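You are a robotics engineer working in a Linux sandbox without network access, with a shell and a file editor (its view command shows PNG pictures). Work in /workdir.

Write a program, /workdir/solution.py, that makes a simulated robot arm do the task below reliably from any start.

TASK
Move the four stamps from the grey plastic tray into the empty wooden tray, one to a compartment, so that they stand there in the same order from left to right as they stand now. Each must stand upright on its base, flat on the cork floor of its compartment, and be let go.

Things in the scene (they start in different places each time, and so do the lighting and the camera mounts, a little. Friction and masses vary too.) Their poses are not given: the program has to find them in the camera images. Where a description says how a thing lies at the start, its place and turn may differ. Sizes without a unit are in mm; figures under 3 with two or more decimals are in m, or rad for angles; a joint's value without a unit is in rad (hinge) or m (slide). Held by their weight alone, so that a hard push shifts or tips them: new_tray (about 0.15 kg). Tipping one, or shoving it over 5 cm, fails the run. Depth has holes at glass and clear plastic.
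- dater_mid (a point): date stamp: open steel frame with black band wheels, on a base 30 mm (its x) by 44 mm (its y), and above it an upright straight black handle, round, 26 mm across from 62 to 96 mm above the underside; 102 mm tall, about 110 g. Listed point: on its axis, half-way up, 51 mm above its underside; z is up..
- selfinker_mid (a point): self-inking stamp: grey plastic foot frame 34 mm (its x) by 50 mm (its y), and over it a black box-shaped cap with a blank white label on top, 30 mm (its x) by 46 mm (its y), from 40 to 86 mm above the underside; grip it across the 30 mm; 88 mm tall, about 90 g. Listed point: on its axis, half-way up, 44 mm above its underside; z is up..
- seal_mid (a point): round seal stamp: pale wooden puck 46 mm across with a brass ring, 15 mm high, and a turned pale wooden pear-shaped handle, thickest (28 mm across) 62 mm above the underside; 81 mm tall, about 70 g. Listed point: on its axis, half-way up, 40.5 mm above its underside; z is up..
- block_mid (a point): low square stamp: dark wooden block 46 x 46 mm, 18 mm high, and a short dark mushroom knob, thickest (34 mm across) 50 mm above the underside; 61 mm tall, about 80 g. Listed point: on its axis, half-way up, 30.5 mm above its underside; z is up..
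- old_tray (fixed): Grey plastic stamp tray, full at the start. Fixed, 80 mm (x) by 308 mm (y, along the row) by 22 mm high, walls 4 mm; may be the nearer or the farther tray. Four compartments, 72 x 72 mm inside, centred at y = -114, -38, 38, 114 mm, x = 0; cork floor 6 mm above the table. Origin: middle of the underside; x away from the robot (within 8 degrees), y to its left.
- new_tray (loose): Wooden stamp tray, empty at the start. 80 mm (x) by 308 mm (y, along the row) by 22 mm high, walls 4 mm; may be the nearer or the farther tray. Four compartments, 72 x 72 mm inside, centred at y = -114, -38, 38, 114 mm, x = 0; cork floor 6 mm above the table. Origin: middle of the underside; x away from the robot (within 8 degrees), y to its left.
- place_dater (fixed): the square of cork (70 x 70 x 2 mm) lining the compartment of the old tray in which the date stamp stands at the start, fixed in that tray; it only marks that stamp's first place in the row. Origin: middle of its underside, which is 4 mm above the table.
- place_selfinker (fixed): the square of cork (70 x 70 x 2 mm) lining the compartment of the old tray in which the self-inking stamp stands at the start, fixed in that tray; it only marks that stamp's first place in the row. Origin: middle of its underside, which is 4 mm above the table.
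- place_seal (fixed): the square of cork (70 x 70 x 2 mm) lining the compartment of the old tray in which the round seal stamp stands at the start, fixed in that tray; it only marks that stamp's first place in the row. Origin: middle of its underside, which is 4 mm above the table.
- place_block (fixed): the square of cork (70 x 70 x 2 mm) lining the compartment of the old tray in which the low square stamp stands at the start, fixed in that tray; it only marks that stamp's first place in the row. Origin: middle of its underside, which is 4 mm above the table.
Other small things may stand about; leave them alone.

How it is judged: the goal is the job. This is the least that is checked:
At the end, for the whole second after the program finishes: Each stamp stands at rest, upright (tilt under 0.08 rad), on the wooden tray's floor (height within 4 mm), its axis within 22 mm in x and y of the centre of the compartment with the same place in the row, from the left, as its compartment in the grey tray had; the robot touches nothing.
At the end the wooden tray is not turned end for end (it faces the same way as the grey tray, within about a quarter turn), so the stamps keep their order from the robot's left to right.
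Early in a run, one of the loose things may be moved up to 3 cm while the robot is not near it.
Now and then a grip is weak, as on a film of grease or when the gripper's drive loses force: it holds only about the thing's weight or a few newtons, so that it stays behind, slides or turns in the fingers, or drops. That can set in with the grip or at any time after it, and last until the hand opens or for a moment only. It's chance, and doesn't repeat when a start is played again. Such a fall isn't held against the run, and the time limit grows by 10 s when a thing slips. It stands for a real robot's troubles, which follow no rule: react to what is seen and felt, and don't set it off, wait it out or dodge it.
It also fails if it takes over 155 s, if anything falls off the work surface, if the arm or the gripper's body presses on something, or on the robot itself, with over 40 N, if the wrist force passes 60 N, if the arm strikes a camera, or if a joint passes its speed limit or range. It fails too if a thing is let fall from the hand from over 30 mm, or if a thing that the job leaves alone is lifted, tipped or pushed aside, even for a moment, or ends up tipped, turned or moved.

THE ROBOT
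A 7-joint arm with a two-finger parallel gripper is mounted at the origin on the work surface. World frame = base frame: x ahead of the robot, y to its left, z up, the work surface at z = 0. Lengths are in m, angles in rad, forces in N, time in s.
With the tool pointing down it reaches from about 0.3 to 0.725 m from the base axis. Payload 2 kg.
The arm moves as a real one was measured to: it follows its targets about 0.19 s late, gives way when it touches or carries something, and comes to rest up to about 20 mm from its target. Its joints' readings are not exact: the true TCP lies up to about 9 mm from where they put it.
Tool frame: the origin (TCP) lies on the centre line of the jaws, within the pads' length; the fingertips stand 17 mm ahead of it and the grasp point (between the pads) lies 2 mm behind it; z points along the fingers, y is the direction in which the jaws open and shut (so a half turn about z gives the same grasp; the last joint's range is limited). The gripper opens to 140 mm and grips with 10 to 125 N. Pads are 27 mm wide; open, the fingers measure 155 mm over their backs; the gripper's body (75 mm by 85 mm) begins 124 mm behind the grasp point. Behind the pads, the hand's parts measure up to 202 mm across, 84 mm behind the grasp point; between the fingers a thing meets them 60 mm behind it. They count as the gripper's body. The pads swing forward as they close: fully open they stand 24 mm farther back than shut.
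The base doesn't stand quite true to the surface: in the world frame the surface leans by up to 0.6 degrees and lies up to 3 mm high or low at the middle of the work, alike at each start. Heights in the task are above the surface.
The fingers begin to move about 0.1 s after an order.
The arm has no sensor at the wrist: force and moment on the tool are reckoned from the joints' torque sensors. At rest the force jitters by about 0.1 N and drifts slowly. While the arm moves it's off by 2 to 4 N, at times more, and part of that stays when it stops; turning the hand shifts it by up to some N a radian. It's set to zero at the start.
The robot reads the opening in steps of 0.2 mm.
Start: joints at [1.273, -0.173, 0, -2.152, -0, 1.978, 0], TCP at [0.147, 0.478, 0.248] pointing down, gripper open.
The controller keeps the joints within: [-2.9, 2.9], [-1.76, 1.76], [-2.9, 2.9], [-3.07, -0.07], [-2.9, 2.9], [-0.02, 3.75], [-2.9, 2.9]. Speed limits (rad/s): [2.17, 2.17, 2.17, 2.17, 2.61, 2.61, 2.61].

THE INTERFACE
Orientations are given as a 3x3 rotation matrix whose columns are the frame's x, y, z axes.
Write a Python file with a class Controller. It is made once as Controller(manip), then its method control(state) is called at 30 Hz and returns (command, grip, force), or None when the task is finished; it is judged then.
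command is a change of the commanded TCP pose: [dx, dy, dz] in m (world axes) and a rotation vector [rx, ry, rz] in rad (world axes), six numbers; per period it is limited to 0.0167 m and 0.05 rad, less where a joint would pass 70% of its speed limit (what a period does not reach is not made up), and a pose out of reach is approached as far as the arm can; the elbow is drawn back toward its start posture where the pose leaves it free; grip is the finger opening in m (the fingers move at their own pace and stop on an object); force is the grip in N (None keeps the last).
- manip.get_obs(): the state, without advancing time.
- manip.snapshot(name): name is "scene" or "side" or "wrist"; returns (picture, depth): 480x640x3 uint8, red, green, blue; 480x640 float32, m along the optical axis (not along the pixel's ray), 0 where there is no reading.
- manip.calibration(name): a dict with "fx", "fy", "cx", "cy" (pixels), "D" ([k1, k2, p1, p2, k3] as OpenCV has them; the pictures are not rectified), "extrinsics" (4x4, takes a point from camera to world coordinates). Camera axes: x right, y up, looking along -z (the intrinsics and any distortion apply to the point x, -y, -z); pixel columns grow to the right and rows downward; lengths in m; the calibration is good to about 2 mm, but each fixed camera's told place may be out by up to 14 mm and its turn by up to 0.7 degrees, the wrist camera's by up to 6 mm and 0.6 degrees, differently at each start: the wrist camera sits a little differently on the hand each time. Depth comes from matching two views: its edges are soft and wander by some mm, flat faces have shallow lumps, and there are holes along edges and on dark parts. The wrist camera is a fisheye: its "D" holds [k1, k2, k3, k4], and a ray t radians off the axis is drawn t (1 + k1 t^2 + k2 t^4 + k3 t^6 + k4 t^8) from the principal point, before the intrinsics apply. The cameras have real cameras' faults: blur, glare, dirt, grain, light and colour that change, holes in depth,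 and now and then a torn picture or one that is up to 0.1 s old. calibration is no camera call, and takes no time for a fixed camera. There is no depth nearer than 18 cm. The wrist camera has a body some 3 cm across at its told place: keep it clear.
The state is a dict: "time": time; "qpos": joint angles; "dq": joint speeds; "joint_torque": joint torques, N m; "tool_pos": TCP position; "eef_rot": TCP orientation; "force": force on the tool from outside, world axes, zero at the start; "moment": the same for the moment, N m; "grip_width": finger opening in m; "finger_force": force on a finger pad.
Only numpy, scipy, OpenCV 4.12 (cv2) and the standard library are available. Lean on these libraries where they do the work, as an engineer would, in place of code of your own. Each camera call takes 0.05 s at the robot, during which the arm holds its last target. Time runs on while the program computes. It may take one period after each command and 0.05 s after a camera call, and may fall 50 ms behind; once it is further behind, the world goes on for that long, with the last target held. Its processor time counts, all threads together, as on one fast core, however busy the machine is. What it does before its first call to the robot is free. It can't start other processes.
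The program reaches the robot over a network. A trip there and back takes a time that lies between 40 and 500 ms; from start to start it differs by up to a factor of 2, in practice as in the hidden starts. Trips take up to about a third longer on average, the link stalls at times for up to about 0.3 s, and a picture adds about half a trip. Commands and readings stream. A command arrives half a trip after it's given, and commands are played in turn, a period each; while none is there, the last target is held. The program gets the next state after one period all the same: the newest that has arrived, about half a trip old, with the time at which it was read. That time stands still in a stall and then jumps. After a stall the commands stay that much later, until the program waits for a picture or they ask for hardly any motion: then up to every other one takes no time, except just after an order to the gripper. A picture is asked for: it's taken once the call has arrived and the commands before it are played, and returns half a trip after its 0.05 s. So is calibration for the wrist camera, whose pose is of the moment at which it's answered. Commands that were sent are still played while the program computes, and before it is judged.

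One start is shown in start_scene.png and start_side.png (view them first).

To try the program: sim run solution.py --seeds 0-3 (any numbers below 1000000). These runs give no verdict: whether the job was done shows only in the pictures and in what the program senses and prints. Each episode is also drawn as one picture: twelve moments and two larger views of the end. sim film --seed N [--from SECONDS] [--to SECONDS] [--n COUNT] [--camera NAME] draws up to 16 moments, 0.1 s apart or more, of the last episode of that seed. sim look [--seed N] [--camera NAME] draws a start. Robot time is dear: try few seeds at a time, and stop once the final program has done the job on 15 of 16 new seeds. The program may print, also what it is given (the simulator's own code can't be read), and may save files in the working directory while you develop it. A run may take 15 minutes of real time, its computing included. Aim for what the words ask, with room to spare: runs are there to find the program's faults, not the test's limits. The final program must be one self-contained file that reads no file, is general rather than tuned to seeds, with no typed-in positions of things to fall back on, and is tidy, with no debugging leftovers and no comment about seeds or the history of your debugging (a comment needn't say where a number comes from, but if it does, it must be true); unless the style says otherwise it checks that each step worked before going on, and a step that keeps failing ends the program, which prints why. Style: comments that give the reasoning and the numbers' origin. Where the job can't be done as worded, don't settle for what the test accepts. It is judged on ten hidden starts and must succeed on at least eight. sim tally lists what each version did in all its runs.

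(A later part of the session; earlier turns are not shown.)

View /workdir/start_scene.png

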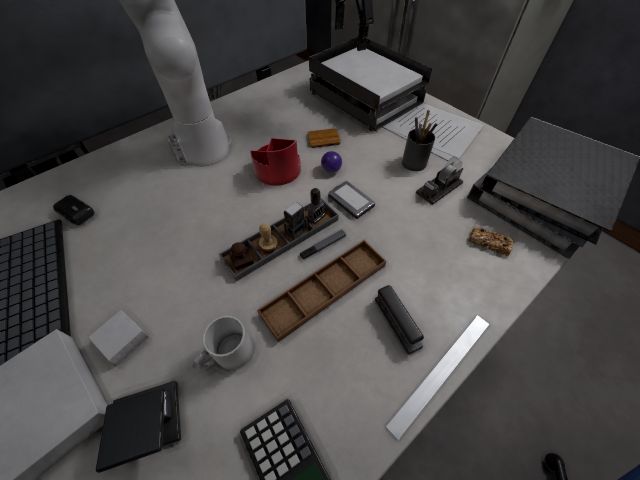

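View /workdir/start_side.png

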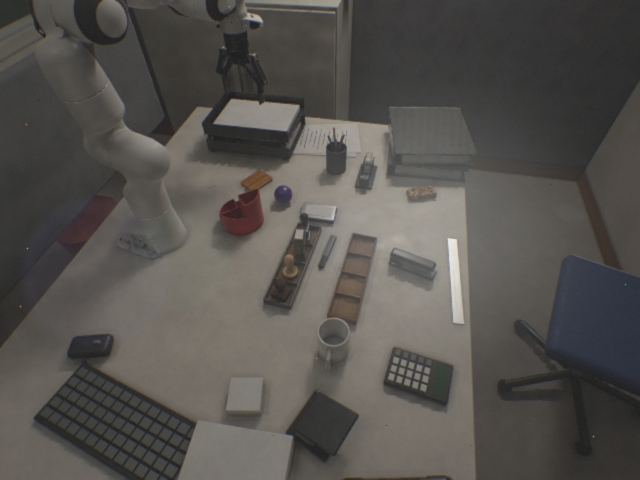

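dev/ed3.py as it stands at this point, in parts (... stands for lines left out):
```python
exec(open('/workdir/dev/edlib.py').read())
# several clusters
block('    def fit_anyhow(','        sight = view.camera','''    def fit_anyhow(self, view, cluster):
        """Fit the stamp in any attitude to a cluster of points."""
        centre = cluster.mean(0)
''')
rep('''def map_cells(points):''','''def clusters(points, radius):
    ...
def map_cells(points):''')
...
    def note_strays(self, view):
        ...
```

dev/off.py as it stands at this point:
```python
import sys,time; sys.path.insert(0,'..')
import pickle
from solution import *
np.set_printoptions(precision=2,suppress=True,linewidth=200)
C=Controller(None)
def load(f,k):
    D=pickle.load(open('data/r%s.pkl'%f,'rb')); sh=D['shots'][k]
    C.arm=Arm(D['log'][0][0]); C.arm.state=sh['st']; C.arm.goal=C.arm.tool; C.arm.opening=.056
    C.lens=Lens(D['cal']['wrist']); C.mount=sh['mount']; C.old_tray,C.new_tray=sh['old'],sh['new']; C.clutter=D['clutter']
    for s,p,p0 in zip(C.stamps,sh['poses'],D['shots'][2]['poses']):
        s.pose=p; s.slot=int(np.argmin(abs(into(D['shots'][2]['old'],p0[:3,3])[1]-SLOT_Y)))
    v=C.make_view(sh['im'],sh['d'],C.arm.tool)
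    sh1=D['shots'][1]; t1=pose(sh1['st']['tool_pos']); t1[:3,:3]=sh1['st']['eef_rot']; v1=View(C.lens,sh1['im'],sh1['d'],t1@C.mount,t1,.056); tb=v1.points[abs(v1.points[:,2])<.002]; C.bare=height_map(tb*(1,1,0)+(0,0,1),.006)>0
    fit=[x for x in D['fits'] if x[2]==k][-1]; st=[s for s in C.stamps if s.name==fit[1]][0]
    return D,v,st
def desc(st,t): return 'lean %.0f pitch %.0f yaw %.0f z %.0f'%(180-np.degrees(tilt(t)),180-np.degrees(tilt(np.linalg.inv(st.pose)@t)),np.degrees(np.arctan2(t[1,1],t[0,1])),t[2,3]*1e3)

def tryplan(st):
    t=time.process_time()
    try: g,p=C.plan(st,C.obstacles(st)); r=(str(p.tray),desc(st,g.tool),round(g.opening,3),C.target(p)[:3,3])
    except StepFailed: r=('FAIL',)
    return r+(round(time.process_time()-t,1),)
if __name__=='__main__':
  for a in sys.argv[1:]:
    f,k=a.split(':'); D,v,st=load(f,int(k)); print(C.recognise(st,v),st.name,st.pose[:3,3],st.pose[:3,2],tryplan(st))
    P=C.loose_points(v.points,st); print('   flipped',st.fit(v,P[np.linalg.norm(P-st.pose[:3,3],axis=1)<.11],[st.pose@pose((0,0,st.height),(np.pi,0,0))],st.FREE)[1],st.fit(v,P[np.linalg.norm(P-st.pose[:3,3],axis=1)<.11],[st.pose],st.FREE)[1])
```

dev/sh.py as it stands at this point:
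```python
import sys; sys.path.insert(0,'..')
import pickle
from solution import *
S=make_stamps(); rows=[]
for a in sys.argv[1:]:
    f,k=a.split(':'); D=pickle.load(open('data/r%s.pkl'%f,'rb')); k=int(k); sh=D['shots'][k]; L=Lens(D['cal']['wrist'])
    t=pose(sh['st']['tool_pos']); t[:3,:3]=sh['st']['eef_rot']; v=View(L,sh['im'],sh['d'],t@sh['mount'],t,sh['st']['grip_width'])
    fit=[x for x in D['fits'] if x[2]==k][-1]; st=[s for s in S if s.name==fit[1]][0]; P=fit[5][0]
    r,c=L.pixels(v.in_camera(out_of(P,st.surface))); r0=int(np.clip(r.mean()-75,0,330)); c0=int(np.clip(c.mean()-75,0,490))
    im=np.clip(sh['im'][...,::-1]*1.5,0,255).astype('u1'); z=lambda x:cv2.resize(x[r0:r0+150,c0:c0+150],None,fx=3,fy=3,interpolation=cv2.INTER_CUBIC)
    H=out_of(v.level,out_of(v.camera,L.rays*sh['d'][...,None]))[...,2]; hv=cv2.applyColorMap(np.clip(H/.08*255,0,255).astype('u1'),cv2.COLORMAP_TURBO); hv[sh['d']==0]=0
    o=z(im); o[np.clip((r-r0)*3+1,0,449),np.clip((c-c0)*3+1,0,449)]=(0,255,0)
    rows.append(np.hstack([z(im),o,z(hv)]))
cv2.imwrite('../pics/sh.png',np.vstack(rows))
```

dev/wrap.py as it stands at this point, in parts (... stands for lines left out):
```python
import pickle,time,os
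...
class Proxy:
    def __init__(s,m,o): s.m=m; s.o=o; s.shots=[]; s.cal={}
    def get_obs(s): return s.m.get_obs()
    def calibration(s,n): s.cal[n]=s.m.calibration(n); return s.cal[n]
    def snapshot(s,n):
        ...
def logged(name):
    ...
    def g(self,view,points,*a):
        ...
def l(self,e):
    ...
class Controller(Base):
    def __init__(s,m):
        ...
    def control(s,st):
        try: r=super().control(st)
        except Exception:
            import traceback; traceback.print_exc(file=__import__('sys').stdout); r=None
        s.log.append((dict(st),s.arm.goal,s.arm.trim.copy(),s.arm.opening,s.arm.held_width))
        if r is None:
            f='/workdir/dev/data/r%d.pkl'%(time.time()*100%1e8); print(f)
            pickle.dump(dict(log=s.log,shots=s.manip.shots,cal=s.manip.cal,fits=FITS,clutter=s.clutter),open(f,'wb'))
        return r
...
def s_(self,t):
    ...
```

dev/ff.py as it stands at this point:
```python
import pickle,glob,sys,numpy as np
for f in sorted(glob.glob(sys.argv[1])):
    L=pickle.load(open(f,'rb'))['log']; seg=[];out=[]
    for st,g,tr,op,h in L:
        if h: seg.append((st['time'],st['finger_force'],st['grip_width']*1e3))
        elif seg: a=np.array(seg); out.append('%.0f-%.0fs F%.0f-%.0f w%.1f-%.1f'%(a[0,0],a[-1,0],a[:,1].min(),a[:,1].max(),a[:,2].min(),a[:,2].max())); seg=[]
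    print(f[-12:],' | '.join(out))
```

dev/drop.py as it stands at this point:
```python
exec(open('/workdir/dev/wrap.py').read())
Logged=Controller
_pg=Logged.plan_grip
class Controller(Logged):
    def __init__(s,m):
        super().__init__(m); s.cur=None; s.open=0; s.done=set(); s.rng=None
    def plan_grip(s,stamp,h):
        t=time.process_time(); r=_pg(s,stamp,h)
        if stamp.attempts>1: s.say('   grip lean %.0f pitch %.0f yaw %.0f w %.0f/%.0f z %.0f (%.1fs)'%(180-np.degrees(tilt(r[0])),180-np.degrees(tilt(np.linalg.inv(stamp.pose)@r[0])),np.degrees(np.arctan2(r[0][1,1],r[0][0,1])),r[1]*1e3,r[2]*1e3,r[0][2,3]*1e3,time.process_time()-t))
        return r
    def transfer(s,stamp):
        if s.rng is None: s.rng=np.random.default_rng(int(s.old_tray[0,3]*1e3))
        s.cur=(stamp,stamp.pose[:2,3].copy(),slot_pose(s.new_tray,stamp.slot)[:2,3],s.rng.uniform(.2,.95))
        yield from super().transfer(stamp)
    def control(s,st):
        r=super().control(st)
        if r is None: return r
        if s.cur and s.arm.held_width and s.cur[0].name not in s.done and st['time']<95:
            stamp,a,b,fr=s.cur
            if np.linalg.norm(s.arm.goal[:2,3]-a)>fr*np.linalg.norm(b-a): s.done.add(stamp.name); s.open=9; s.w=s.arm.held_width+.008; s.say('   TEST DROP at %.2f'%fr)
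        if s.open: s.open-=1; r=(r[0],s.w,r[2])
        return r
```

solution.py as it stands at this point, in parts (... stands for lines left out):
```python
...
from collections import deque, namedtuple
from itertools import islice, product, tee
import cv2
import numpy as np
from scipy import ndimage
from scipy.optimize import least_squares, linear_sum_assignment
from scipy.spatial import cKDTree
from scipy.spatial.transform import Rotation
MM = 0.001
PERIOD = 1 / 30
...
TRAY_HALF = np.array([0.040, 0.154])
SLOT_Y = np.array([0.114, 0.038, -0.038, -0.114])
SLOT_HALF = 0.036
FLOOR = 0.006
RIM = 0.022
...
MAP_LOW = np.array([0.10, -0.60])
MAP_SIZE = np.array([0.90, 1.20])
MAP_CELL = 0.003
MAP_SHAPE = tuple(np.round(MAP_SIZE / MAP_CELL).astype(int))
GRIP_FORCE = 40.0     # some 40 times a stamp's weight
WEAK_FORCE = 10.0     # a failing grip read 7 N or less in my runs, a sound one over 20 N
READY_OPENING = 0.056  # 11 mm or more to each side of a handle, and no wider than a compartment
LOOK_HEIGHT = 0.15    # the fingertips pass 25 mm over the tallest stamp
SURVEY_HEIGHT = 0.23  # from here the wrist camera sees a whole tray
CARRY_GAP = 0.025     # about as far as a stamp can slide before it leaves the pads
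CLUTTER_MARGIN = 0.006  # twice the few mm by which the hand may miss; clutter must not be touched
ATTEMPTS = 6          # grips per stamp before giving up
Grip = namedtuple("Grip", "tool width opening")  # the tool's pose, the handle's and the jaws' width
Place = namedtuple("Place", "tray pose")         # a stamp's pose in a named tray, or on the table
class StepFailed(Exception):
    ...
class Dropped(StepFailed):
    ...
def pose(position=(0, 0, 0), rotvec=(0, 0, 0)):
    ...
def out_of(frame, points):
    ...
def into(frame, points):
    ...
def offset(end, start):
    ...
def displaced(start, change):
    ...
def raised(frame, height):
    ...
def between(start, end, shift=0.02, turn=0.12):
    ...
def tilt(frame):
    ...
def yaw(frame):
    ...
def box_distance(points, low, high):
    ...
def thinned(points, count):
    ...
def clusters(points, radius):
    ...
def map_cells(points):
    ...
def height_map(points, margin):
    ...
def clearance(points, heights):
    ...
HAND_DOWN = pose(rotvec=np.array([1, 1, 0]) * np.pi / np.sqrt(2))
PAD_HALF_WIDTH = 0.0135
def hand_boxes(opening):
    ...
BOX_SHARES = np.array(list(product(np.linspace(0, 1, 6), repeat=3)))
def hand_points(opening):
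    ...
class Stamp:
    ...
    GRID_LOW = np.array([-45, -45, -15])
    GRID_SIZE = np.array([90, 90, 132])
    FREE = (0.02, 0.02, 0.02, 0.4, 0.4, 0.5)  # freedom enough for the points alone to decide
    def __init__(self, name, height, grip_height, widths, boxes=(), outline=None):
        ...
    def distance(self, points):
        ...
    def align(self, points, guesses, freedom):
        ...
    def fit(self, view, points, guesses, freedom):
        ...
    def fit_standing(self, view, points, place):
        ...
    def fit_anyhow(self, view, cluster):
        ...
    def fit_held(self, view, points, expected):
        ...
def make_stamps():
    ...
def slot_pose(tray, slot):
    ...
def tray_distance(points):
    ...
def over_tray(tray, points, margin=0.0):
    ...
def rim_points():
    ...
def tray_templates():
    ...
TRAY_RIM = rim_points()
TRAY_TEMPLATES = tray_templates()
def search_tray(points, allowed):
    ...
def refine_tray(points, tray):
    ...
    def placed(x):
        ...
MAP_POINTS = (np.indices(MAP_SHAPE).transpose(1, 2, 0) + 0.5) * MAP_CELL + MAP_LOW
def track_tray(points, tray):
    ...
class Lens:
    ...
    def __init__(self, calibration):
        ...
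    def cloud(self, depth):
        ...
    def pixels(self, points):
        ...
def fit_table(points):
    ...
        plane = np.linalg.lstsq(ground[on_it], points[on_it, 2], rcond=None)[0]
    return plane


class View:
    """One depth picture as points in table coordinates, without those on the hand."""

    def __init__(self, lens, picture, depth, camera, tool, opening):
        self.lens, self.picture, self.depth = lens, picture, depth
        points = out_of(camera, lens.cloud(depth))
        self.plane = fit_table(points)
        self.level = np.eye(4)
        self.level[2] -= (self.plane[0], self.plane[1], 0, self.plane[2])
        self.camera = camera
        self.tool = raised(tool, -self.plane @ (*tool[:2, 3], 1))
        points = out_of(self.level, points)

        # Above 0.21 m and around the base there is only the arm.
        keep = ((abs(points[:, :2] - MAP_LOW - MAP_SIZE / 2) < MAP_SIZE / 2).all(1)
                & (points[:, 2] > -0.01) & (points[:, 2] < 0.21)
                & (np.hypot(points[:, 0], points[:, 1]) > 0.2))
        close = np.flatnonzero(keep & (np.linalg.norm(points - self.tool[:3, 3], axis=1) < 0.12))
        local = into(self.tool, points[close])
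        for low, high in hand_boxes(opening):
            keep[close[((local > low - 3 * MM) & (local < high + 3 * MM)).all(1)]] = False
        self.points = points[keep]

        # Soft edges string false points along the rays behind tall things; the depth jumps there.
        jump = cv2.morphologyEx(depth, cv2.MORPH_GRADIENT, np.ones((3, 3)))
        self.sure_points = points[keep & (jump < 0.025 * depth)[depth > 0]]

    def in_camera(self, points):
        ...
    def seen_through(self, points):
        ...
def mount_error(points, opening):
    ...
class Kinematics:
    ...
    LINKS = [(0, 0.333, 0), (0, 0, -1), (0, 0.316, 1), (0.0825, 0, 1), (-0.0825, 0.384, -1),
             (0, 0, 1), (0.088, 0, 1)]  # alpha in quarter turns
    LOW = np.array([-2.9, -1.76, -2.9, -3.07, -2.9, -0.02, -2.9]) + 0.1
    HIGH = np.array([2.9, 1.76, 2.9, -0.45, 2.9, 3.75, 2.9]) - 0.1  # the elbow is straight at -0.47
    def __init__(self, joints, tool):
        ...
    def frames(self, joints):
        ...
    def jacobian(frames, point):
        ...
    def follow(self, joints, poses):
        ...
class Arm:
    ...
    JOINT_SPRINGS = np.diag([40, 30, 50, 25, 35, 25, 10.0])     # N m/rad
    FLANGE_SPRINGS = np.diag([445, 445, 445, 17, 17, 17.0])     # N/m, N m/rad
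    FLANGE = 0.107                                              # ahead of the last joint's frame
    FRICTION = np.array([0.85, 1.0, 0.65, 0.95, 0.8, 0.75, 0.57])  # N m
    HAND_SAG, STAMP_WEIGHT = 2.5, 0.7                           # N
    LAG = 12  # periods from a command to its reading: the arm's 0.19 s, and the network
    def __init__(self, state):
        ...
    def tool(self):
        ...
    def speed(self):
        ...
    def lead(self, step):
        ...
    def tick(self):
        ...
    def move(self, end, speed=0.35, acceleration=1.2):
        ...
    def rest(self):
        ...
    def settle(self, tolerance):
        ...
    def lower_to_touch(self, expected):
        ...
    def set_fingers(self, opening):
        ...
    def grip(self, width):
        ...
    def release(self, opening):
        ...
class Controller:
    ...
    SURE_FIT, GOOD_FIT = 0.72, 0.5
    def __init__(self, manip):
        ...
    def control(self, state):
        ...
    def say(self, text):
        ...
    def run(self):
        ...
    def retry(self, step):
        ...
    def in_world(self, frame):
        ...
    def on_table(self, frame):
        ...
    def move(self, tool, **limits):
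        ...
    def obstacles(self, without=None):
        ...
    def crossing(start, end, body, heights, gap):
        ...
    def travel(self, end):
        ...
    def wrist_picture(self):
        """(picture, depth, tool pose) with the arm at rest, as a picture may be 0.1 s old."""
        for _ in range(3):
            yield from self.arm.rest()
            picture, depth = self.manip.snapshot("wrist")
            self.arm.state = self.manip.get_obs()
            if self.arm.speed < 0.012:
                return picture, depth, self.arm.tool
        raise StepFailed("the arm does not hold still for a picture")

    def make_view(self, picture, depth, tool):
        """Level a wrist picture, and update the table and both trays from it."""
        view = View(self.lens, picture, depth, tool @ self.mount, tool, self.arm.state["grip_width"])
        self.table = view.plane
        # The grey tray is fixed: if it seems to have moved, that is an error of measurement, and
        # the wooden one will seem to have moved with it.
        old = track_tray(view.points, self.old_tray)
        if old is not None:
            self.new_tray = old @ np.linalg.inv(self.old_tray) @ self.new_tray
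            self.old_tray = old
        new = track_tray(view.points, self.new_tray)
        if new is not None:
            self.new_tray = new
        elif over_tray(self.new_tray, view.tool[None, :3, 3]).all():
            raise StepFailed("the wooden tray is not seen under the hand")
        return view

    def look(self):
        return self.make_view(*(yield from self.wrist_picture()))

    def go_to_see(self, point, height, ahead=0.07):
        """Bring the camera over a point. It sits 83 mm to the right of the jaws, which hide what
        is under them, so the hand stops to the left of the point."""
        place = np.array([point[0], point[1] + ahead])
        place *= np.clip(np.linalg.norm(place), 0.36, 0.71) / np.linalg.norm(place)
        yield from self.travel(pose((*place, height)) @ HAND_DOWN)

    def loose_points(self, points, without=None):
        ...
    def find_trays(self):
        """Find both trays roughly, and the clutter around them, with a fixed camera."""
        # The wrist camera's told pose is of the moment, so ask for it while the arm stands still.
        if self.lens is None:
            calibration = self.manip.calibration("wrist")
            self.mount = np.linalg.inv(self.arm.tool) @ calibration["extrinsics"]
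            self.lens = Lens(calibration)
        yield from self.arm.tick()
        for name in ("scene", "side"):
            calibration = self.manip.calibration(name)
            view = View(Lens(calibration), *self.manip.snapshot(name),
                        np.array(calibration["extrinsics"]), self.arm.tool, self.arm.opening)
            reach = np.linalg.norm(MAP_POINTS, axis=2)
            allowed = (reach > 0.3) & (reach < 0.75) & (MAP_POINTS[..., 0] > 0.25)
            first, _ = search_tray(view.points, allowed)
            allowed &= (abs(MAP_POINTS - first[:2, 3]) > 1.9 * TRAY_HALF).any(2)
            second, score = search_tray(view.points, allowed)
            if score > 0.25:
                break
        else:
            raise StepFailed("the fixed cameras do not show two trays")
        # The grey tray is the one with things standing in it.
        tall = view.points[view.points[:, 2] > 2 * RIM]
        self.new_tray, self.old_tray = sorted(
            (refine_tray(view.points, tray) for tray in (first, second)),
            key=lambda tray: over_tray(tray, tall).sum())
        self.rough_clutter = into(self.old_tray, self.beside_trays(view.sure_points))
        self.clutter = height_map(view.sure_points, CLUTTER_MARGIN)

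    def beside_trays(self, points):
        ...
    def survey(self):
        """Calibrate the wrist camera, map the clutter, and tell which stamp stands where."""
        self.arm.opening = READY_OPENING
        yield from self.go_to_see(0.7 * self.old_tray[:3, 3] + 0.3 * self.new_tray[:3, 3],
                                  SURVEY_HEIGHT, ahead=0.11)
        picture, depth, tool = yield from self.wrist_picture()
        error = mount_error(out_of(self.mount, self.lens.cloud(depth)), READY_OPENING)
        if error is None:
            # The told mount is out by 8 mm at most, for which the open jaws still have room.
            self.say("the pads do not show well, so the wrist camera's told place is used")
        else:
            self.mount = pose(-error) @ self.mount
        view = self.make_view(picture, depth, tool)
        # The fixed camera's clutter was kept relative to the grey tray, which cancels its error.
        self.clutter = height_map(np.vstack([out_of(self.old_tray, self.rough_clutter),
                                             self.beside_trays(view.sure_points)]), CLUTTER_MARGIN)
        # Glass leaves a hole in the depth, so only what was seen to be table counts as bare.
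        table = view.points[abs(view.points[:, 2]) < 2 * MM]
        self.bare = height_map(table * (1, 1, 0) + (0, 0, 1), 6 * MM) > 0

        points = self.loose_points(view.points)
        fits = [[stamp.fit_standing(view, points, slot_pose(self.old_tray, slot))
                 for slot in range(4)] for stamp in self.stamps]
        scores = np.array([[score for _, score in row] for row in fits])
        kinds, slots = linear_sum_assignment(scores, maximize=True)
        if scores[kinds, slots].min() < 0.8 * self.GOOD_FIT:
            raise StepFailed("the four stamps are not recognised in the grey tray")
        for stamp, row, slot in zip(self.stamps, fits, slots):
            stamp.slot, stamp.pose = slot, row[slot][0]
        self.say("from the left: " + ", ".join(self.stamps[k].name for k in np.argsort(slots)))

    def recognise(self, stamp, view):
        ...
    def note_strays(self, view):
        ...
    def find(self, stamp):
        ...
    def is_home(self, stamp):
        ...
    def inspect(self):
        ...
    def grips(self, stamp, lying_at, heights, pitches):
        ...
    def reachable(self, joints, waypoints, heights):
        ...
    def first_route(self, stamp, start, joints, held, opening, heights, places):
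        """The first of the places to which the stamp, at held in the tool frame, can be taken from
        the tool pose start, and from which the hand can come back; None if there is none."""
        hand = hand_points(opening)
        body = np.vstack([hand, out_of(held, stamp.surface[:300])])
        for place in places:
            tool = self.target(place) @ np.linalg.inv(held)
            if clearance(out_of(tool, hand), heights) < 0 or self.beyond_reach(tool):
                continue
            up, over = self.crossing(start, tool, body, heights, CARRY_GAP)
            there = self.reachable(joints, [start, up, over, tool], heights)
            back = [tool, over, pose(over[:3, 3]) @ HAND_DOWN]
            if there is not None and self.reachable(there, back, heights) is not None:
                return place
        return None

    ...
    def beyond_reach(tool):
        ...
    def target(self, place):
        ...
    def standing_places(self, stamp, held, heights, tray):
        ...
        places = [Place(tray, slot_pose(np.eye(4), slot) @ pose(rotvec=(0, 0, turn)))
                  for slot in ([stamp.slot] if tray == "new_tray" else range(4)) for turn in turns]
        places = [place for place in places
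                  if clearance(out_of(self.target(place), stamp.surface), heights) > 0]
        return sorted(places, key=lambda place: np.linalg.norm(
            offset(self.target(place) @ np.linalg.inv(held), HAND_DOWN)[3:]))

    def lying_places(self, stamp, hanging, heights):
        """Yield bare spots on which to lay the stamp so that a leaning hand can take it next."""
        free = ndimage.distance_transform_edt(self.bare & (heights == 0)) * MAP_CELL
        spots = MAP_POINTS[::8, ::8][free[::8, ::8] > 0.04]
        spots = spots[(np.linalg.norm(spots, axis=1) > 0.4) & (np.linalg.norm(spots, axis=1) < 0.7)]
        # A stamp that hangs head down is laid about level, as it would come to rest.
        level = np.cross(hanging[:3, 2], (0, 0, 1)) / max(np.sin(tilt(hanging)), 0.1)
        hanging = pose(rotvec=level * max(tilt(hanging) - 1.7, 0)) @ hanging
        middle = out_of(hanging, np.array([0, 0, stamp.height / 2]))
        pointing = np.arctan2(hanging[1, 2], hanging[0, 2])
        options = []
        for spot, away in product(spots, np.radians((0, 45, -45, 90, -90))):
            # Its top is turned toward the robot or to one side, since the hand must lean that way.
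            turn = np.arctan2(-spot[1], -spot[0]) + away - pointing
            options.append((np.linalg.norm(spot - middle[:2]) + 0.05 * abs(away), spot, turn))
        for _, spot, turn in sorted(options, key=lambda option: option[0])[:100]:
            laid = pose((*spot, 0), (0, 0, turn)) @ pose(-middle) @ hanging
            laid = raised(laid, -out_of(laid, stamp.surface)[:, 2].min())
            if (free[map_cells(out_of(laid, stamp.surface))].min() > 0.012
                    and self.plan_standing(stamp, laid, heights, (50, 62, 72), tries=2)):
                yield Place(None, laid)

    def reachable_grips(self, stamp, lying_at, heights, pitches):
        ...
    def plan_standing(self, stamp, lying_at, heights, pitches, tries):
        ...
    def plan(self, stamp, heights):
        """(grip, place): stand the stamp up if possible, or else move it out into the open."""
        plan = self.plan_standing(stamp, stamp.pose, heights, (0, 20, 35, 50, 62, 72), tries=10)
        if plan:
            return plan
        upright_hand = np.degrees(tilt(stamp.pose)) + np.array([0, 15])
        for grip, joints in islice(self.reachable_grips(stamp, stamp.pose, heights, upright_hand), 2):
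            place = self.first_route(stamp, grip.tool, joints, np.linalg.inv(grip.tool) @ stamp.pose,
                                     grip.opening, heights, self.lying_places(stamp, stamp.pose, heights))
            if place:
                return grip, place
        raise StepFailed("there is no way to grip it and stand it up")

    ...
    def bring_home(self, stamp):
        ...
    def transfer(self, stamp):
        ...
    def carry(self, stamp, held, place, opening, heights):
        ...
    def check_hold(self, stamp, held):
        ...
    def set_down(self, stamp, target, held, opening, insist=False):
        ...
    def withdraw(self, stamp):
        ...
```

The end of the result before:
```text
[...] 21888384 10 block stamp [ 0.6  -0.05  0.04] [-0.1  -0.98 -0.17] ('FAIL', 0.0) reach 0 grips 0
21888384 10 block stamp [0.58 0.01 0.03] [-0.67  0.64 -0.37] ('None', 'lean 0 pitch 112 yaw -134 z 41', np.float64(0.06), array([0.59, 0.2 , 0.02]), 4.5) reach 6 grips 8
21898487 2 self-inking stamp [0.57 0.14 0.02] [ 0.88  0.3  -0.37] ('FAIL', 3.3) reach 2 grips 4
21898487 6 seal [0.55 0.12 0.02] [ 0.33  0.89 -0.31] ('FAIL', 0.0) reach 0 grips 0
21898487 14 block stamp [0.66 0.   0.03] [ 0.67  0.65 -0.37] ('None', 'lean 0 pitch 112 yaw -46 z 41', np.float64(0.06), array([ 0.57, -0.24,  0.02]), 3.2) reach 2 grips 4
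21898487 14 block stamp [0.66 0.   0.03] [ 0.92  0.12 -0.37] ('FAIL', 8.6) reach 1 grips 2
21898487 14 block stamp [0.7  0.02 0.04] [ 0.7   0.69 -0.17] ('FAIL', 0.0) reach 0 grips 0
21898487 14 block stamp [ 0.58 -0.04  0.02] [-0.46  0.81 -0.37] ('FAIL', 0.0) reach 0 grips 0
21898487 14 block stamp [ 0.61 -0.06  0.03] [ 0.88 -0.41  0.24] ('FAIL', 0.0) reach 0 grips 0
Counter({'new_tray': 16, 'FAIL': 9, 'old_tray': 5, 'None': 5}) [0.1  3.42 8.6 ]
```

```bash
cd /workdir/dev; export OMP_NUM_THREADS=1 OPENBLAS_NUM_THREADS=1; cat > dbg.py <<'E'
from off import *
import solution,glob,collections
ims=[]
for f,j in(('21888384',-2),('21885458',1),('21885458',0),('21895708',1)):
    D=pickle.load(open('data/r%s.pkl'%f,'rb')); ks=sorted({x[2] for x in D['fits'] if x[0]=='fit_standing' and x[2]>1})
    D,v,st=load(f,ks[j]); C.recognise(st,v); C.note_strays(v); S=C.strays.copy(); C.strays*=0
    im=cv2.applyColorMap(np.clip(C.obstacles()/.15*255,0,255).astype('u1'),cv2.COLORMAP_TURBO); im[C.bare&(C.obstacles()==0)]=(90,90,90); im[S>0]=255; print(np.percentile(S[S>0],[10,50,100])); ims.append(cv2.resize(im[::-1,::-1],None,fx=2,fy=2,interpolation=0))
cv2.imwrite('../pics/st.png',np.vstack([np.hstack(ims[:2]),np.hstack(ims[2:])]))
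o=solution.search_tray; sc=[]
def s(*a): r=o(*a); sc.append(r[1]); return r
solution.search_tray=s
for f in sorted(glob.glob('data/r218[89]*')):
    D=pickle.load(open(f,'rb')); ks=sorted({x[2] for x in D['fits'] if x[0]=='fit_held'}); out=[]
    for k in ks: sc.clear(); load(f[6:-4],k); out.append('%.2f/%.2f'%tuple(sc))
    print(*out)
D,v,st=load('21896889',14); C.strays*=0; H=C.obstacles(st)
P=pose((.66,.11,.2),Rotation.from_euler('ZYZ',[0,1.74,0]).as_rotvec())@pose((0,0,-.06)); P=raised(P,-clearance(out_of(P,st.surface),H)); st.pose=P
for g,j in islice(C.reachable_grips(st,P,H,np.array([100,115])),3):
    print(desc(st,g.tool),j); n=0
    for pl in islice(C.lying_places(st,P,H),6): print('   ',pl.pose[:3,3],pl.pose[:3,2],C.first_route(st,g.tool,j,np.linalg.inv(g.tool)@P,g.opening,H,[pl]) is not None)
E
python3 dbg.py
```

View /workdir/pics/st.png

```text
[0.01 0.01 0.09]
[0.01 0.04 0.08]
[0.01 0.04 0.06]
[0.01 0.01 0.07]
0.31/0.84 0.61/0.33 0.87/1.35 1.02/0.71 1.25/1.23 1.39/0.90 1.73/1.14 1.55/1.18
1.16/1.31 1.12/1.69 0.87/1.34 1.31/1.19 0.65/0.83 1.18/0.76 0.33/0.17 1.36/0.34
1.15/1.66 0.88/1.67 0.84/1.41 1.24/1.21 0.63/1.03 1.37/0.78 0.40/0.55 1.14/0.39
1.11/1.36 1.16/1.64 0.92/1.41 1.34/1.30 0.57/1.05 1.08/0.80 0.34/0.82 0.92/0.34
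0.38/1.77 0.47/0.42 0.81/1.50 0.89/0.72 1.25/1.24 1.31/1.01 1.58/0.94 1.66/1.22
0.40/1.37 0.21/0.36 0.85/1.68 0.67/0.70 1.18/1.32 1.01/0.91 1.71/0.95 1.52/1.17
0.35/1.09 0.65/0.33 0.78/1.08 1.07/0.67 1.29/1.22 1.34/1.04 1.72/1.06 1.46/1.17
1.21/1.44 0.18/1.66 0.94/0.67 0.70/1.27 0.71/0.20 1.11/0.88 0.36/0.00 1.46/0.34
lean 15 pitch 100 yaw -87 z 42 [ 0.59  0.59 -0.37 -1.69 -0.06  2.18  0.26]
    [ 0.58 -0.15  0.02] [-0.54  0.83 -0.13] False
    [ 0.59 -0.12  0.02] [-0.85 -0.51 -0.13] False
    [ 0.57 -0.08  0.02] [-0.21 -0.97 -0.13] False
    [ 0.57 -0.1   0.02] [-0.25 -0.96 -0.13] False
    [ 0.59 -0.28  0.02] [-0.9   0.42 -0.13] False
    [ 0.5  -0.25  0.02] [-0.36  0.92 -0.13] False
lean 21 pitch 115 yaw -87 z 46 [ 0.65  0.41 -0.4  -2.05 -0.3   2.61  0.46]
    [ 0.58 -0.15  0.02] [-0.54  0.83 -0.13] False
    [ 0.59 -0.12  0.02] [-0.85 -0.51 -0.13] False
    [ 0.57 -0.08  0.02] [-0.21 -0.97 -0.13] False
    [ 0.57 -0.1   0.02] [-0.25 -0.96 -0.13] False
    [ 0.59 -0.28  0.02] [-0.9   0.42 -0.13] False
    [ 0.5  -0.25  0.02] [-0.36  0.92 -0.13] False
lean 21 pitch 115 yaw 93 z 46 [ 0.47  0.39 -0.22 -2.04 -0.43  2.58 -2.6 ]
    [ 0.58 -0.15  0.02] [-0.54  0.83 -0.13] False
    [ 0.59 -0.12  0.02] [-0.85 -0.51 -0.13] False
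    [ 0.57 -0.08  0.02] [-0.21 -0.97 -0.13] False
    [ 0.57 -0.1   0.02] [-0.25 -0.96 -0.13] False
    [ 0.59 -0.28  0.02] [-0.9   0.42 -0.13] False
    [ 0.5  -0.25  0.02] [-0.36  0.92 -0.13] False
```

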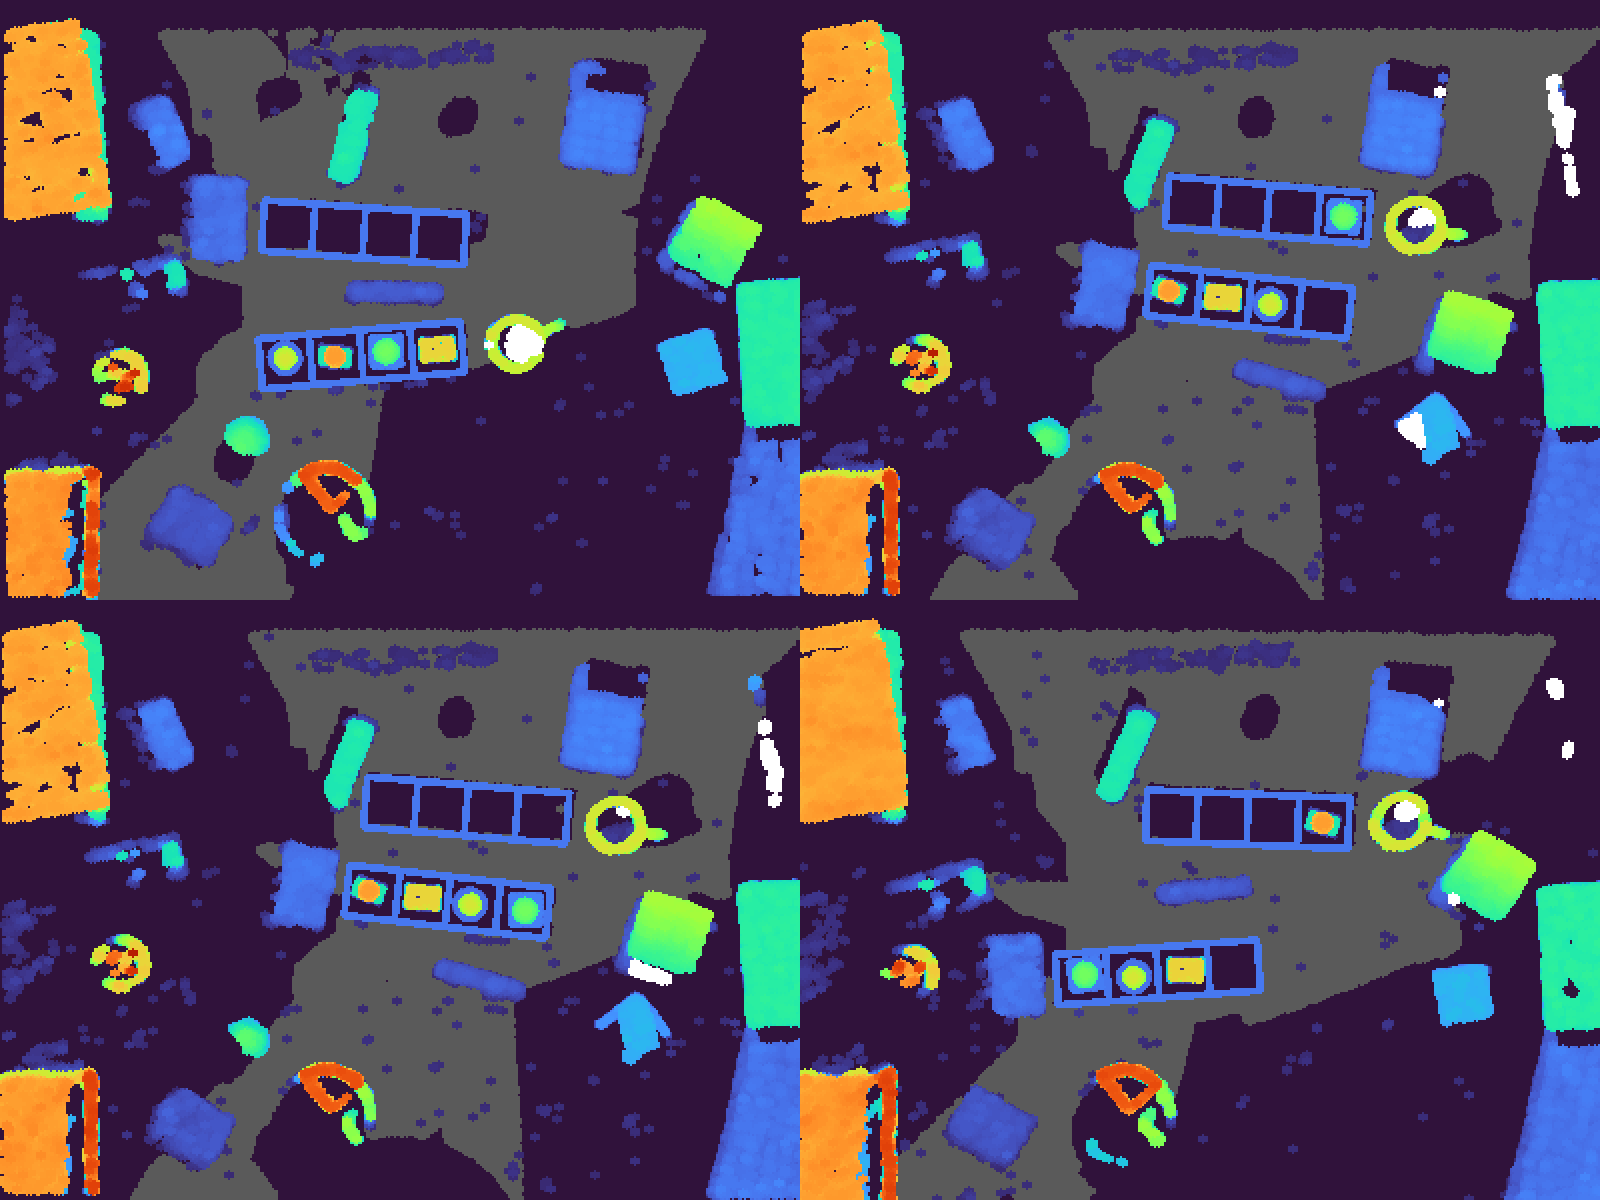

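```bash
cd /workdir; cat > dev/ed4.py <<'E'
exec(open('/workdir/dev/edlib.py').read())
block('    def make_view(','    def go_to_see','''    def make_view(self, picture, depth, tool):
        view = View(self.lens, picture, depth, tool @ self.mount, tool, self.arm.state["grip_width"])
        self.table = view.plane
        return view

    def track_trays(self, view):
        """Measure the trays anew; one that hardly shows keeps its last pose."""
        old, new = (track_tray(view.points, tray) for tray in (self.old_tray, self.new_tray))
        self.old_tray = self.old_tray if old is None else old
        self.new_tray = self.new_tray if new is None else new

    def look(self):
        view = self.make_view(*(yield from self.wrist_picture()))
        self.track_trays(view)
        return view

''')
rep('''        # The fixed camera's clutter was kept relative to the grey tray, which cancels its error.
''','''        # The grey tray is fixed, so where it is now seen gives the fixed camera's error, which
        # the wooden tray and the clutter share.
        old_tray = track_tray(view.points, self.old_tray)
        if old_tray is None:
            raise StepFailed("the wrist camera does not see the grey tray")
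        self.old_tray, self.new_tray = old_tray, old_tray @ np.linalg.inv(self.old_tray) @ self.new_tray
        self.track_trays(view)
''')
rep('''    def lying_places(self, stamp, hanging, heights):
        """Yield bare spots on which to lay the stamp so that a leaning hand can take it next."""
        free = ndimage.distance_transform_edt(self.bare & (heights == 0)) * MAP_CELL
''','''    def lying_places(self, stamp, grip, heights):
        """Yield bare spots on which to lay the stamp so that a leaning hand can take it next."""
        # The fixed camera's noise leaves specks of up to 8 mm on the map.
        free = ndimage.distance_transform_edt(self.bare & (heights < 8 * MM)) * MAP_CELL
        hanging = stamp.pose
        hand = into(hanging, out_of(grip.tool, hand_points(grip.opening)))
''')
rep('''                yield Place(None, laid)
''','''                # The pads may reach a few mm lower than the stamp does.
                yield Place(None, raised(laid, max(3 * MM - clearance(out_of(laid, hand), heights), 0)))
''')
rep('self.lying_places(stamp, stamp.pose, heights)','self.lying_places(stamp, grip, heights)')
rep('''if clearance(out_of(tool, hand), heights) < 0 or''','''if clearance(out_of(tool, hand), heights) < -2 * MM or''')
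rep('''    def __init__(self, lens, picture, depth, camera, tool, opening):
        self.lens, self.picture, self.depth = lens, picture, depth''','''    def __init__(self, lens, depth, camera, tool, opening):
        self.lens, self.depth = lens, depth''')
rep('def make_view(self, picture, depth, tool)','def make_view(self, depth, tool)')
rep('View(self.lens, picture, depth,','View(self.lens, depth,')
rep('''            picture, depth = self.manip.snapshot("wrist")''','''            _, depth = self.manip.snapshot("wrist")''')
rep('return picture, depth, self.arm.tool','return depth, self.arm.tool')
rep('"""(picture, depth, tool pose) with','"""(depth, tool pose) with')
rep('picture, depth, tool = yield','depth, tool = yield')
rep('self.make_view(picture, depth, tool)','self.make_view(depth, tool)')
rep('*self.manip.snapshot(name),','self.manip.snapshot(name)[1],')
save()
E
python3 dev/ed4.py; cd dev; export OMP_NUM_THREADS=1 OPENBLAS_NUM_THREADS=1; sed -i "s/v=C.make_view(sh\['im'\],sh\['d'\],C.arm.tool)/v=C.make_view(sh['d'],C.arm.tool); C.track_trays(v)/; s/View(C.lens,sh1\['im'\],/View(C.lens,/" off.py; sed -i "s/View(L,sh\['im'\],/View(L,/" sh.py; sed -i "s/,S\[[01]\]\['im'\]//" marg.py;  for i in 0 1 2 3; do python3 bench.py $i > b$i.txt 2>&1 & done; wait; grep -v 'grips 0' b?.txt
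sed -i "s/im=im,d=d,/im=im,d=d,/; s#pickle.dump(dict(log=s.log,shots=s.manip.shots,cal=s.manip.cal,fits=FITS,clutter=s.clutter),open(f,'wb'))#[x.update(im=cv2.imencode('.jpg',x['im'])[1],d=(x['d']*1e4).clip(0,65000).astype('u2')) for x in s.manip.shots]; pickle.dump(dict(log=s.log,shots=s.manip.shots,cal=s.manip.cal,fits=[x[:3]+(None,)+x[4:] for x in FITS],clutter=s.clutter,z=1),open(f,'wb'))#" wrap.py
cat > ld.py <<'E'
import pickle,cv2
def rd(f):
    D=pickle.load(open(f,'rb'))
    if D.get('z'):
        for x in D['shots']: x.update(im=cv2.imdecode(x['im'],1),d=x['d'].astype('f4')/1e4)
    return D
E
sed -i "s/pickle.load(open('data\/r%s.pkl'%f,'rb'))/rd('data\/r%s.pkl'%f)/; s/^import pickle$/import pickle; from ld import rd/" off.py sh.py; sed -i "s/pickle.load(open(f,'rb'))/rd(f)/" marg.py
sed -i 's/^_pg=Logged.plan_grip/_pg=Logged.plan/; s/def plan_grip(s,stamp,h)/def plan(s,stamp,h)/; s/r=_pg(s,stamp,h)/R=_pg(s,stamp,h); r=R[0]/; s/(%.1fs)/(%.1fs) to %s/; s/time.process_time()-t))/time.process_time()-t,R[1].tray))/; s/^        return r$/        return R if "R" in dir() else r/' drop.py; sed -i "s/st\['time'\]<95/st['time']<80/" drop.py; cd ..; sim run dev/drop.py --seeds 12,14,15,16
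```

```text
b0.txt:Counter({'None': 17, 'new_tray': 15, 'FAIL': 6, 'old_tray': 2}) [0.1  0.72 1.3 ]
b1.txt:Counter({'new_tray': 22, 'old_tray': 9, 'None': 6, 'FAIL': 3}) [0.05 0.2  2.7 ]
b2.txt:21896889 2 block stamp [ 0.44 -0.1   0.03] [-0.63  0.68 -0.37] ('None', 'lean 0 pitch 112 yaw -137 z 41', np.float64(0.06), array([ 0.54, -0.13,  0.02]), 3.6) reach 5 grips 6
b2.txt:Counter({'None': 23, 'new_tray': 13, 'old_tray': 2, 'FAIL': 2}) [0.1  0.94 3.6 ]
b3.txt:Counter({'new_tray': 16, 'None': 7, 'old_tray': 6, 'FAIL': 6}) [0.1  1.06 3.  ]
seed 12: stopped at 15.32 s: the arm or the gripper's body pressed on something with over 40 N (15.32 s, 1.41 s of it while the program computed)
  peaks (forces smoothed over 0.04 s; joint_speed as a share of its limit): {'wrist_N': 14.62, 'joint_speed': 0.7}
  printed:
      4.3 s  from the left: seal, block stamp, date stamp, self-inking stamp
      6.7 s     #2 fit_anyhow self-inking stamp 0.88 [ 628. -170.    6.] tilt 0.04 yaw -173
     12.0 s     TEST DROP at 0.93
     12.7 s  it slipped out of the fingers; trying again
     13.5 s     #4 fit_held self-inking stamp 0.58 [ 432. -129.   69.] tilt 1.55 yaw -176 d=[-7.5 65.9 21.7] swing 1.54
seed 14: ran (116.66 s, 5.25 s of it while the program computed)
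  peaks (forces smoothed over 0.04 s; joint_speed as a share of its limit): {'wrist_N': 7.36, 'joint_speed': 0.47}
  printed:
      4.3 s  from the left: block stamp, self-inking stamp, seal, date stamp
     11.9 s     TEST DROP at 0.30
     12.7 s  date stamp: it slipped out of the fingers
     14.7 s     #4 fit_anyhow date stamp 0.73 [ 612. -129.   15.] tilt 1.43 yaw -15
     14.7 s     grip lean 20 pitch 62 yaw -79 w 26/42 z 36 (0.1s) to new_tray
     21.1 s     settle 3.2s [-2.7  1.1 -2. ] [-0.2 -0.2 -0.3] -> [ 0.   0.9 -0.5]
     37.8 s  date stamp: in place, -7, -1 mm off the middle
     45.6 s     TEST DROP at 0.62
     46.4 s  it slipped out of the fingers; trying again
     51.7 s     touch dz -18.6 lateral [0.3 0. ]
     54.8 s     #11 fit_anyhow seal 0.90 [570. -21.  25.] tilt 1.75 yaw -161
     56.8 s     #12 fit_anyhow seal 0.91 [570. -21.  25.] tilt 1.75 yaw -41
     56.8 s     grip lean 29 pitch 72 yaw -161 w 28/44 z 27 (0.1s) to new_tray
     65.7 s     settle 2.4s [-4.8 -0.2 -1.8] [-0.1  0.2  0.1] -> [ 1.4 -0.1  0.3]
     68.3 s     #13 fit_held seal 0.93 [571. -16.  73.] tilt 1.76 yaw -39 d=[-1.5  4.2 -0.7] swing 0.01
     82.0 s  seal: in place, -2, -2 mm off the middle
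     97.9 s  self-inking stamp: in place, 1, -3 mm off the middle
    113.1 s  block stamp: in place, 1, -1 mm off the middle
    114.9 s  done: all four stamps stand in the wooden tray
    /workdir/dev/data/r22001856.pkl
seed 15: ran (54.56 s, 5.1 s of it while the program computed)
  peaks (forces smoothed over 0.04 s; joint_speed as a share of its limit): {'wrist_N': 6.15, 'joint_speed': 0.43}
  printed:
      4.0 s  from the left: self-inking stamp, block stamp, date stamp, seal
     12.8 s     TEST DROP at 0.66
     13.4 s  seal: it slipped out of the fingers
     15.5 s     #4 fit_anyhow seal 0.91 [ 606. -120.    0.] tilt 0.01 yaw 19
     15.5 s     grip lean 1 pitch 0 yaw 19 w 28/54 z 60 (0.0s) to new_tray
     27.2 s  seal: in place, 1, -0 mm off the middle
     34.5 s     TEST DROP at 0.68
     35.3 s  it slipped out of the fingers; trying again
     39.5 s     touch dz -20.2 lateral [0.7 0.4]
     42.3 s     #11 fit_anyhow date stamp 0.41 [648.  20.  13.] tilt 1.52 yaw -106
     42.3 s     #11 fit_anyhow date stamp 0.54 [ 698. -249.    1.] tilt 0.04 yaw -129
     42.3 s     #11 fit_anyhow date stamp 0.63 [743.  88.  54.] tilt 2.12 yaw -15
     44.3 s     #12 fit_anyhow date stamp 0.74 [622.  -3.  14.] tilt 1.60 yaw 73
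     45.8 s     #13 fit_anyhow date stamp 0.71 [622.  -2.  14.] tilt 1.60 yaw -104
     45.8 s     #13 fit_anyhow date stamp 0.28 [468.  45.  13.] tilt 1.71 yaw -6
     47.7 s     #14 fit_anyhow date stamp 0.74 [623.  -1.  15.] tilt 1.60 yaw 144
     47.7 s  date stamp: there is no way to grip it and stand it up
     48.7 s     #15 fit_anyhow date stamp 0.74 [625.  -1.  15.] tilt 1.60 yaw 72
     48.7 s  date stamp: there is no way to grip it and stand it up
     49.8 s     #16 fit_anyhow date stamp 0.74 [621.  -2.  14.] tilt 1.60 yaw -42
     49.8 s  date stamp: there is no way to grip it and stand it up
     50.8 s     #17 fit_anyhow date stamp 0.74 [625.  -1.  15.] tilt 1.60 yaw -137
     50.8 s  date stamp: there is no way to grip it and stand it up
     51.8 s     #18 fit_anyhow date stamp 0.73 [626.  -1.  14.] tilt 1.60 yaw -112
     51.8 s  date stamp: there is no way to grip it and stand it up
     52.9 s     #19 fit_anyhow date stamp 0.75 [626.  -1.  15.] tilt 1.60 yaw -106
     52.9 s  giving up: the date stamp is not in place after 6 attempts
    /workdir/dev/data/r21992963.pkl
seed 16: ran (92.88 s, 5.32 s of it while the program computed)
  peaks (forces smoothed over 0.04 s; joint_speed as a share of its limit): {'wrist_N': 10.24, 'joint_speed': 0.41}
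  printed:
      4.0 s  from the left: date stamp, self-inking stamp, block stamp, seal
     11.4 s     TEST DROP at 0.73
     12.1 s  it slipped out of the fingers; trying again
     16.1 s     touch dz -20.2 lateral [0.6 1.5]
     19.1 s     #5 fit_anyhow date stamp 0.87 [523. 173.  -0.] tilt 0.01 yaw 9
     19.1 s     grip lean 1 pitch 0 yaw 9 w 26/52 z 82 (0.0s) to new_tray
     30.0 s  date stamp: in place, -0, -1 mm off the middle
     36.8 s     TEST DROP at 0.64
     38.4 s     #11 fit_held self-inking stamp 0.88 [497. 101.  24.] tilt 0.31 yaw 8 d=[ 26.7  -4.6 -23.8] swing 0.32
     44.1 s  self-inking stamp: in place, -2, 5 mm off the middle
     51.5 s     TEST DROP at 0.55
     52.1 s  it slipped out of the fingers; trying again
     53.0 s     #15 fit_held block stamp 0.59 [489.  27.  32.] tilt 0.19 yaw 4 d=[ 11.3  -0.7 -17. ] swing 0.20
     56.3 s     touch dz -20.6 lateral [0.  0.5]
     59.6 s     #16 fit_anyhow block stamp 0.92 [563.  14.  16.] tilt 0.83 yaw 177
     59.6 s     grip lean 12 pitch 35 yaw -92 w 34/60 z 49 (0.1s) to new_tray
     75.1 s  block stamp: in place, -0, 2 mm off the middle
     88.8 s  seal: in place, 1, 1 mm off the middle
     91.2 s  done: all four stamps stand in the wooden tray
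    /workdir/dev/data/r21998308.pkl
seed 12 drawn, picture: /workdir/pics/film_27_12.png
seed 14 drawn, picture: /workdir/pics/film_27_14.png
seed 15 drawn, picture: /workdir/pics/film_27_15.png
seed 16 drawn, picture: /workdir/pics/film_27_16.png
4 run
```

```bash
cd /workdir/dev; export OMP_NUM_THREADS=1 OPENBLAS_NUM_THREADS=1; python3 sh.py 21992963:11 21992963:15 22001856:4; cat > ft.py <<'E'
from off import *
import glob,collections
R=collections.defaultdict(list)
for f in sorted(glob.glob('data/r218[789]*')):
    D=rd(f); ks=sorted({x[2] for x in D['fits'] if x[0]=='fit_standing' and x[2]>1})
    for k in ks[:-1]:
        D,v,st=load(f[6:-4],k); o=st.fit; rs=[]
        def g(v,p,*a): r=o(v,p,*a); rs.append((r,len(p))); return r
        st.fit=g; C.recognise(st,v); del st.fit
        R[st.name].append((rs[0][0][1],rs[1][0][1]-rs[0][0][1],tilt(rs[1][0][0]),abs(rs[1][0][0][2,3]-.006)*1e3,rs[0][1]))
for k,v in R.items(): print(k,*np.percentile(v,[0,50,100],axis=0).T)
D=rd('data/r21992963.pkl')
for k in (11,12,15):
    D,v,st=load('21992963',k); P=C.loose_points(v.points,st); print(k,[(len(c),c.mean(0)) for c in islice(clusters(P[np.linalg.norm(P[:,:2]-st.pose[:2,3],axis=1)<.2],.07),3)])
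C.recognise(st,v); C.note_strays(v); H=C.obstacles(st); print(st.pose, len(list(C.grips(st,st.pose,H,np.array([90,105])))))
E
python3 ft.py
```

View /workdir/pics/sh.png

```text
self-inking stamp [0.83 0.85 0.87] [-0.01  0.01  0.02] [0.01 0.09 0.11] [0.01 0.35 0.55] [1028.  1072.5 1122. ]
seal [0.87 0.89 0.92] [-0.  0.  0.] [0.   0.01 0.03] [0.02 0.27 0.86] [698.  725.5 792. ]
block stamp [0.88 0.89 0.9 ] [-0.  0.  0.] [0.   0.01 0.02] [0.03 0.22 0.64] [ 868. 1024. 1092.]
date stamp [0.83 0.85 0.88] [-0.    0.    0.01] [0.01 0.03 0.09] [0.17 0.44 0.79] [514. 587. 628.]
11 [(907, array([0.62, 0.01, 0.02])), (119, array([ 0.7 , -0.24,  0.06])), (32, array([ 0.66, -0.19,  0.01]))]
12 [(1609, array([0.62, 0.04, 0.02])), (25, array([0.64, 0.14, 0.02])), (33, array([0.74, 0.15, 0.02]))]
15 [(1546, array([0.62, 0.04, 0.02])), (69, array([0.46, 0.05, 0.01])), (25, array([0.74, 0.01, 0.01]))]
[[ 0.01  1.   -0.08  0.62]
 [ 0.03  0.08  1.   -0.  ]
 [ 1.   -0.02 -0.03  0.01]
 [ 0.    0.    0.    1.  ]] 0
```

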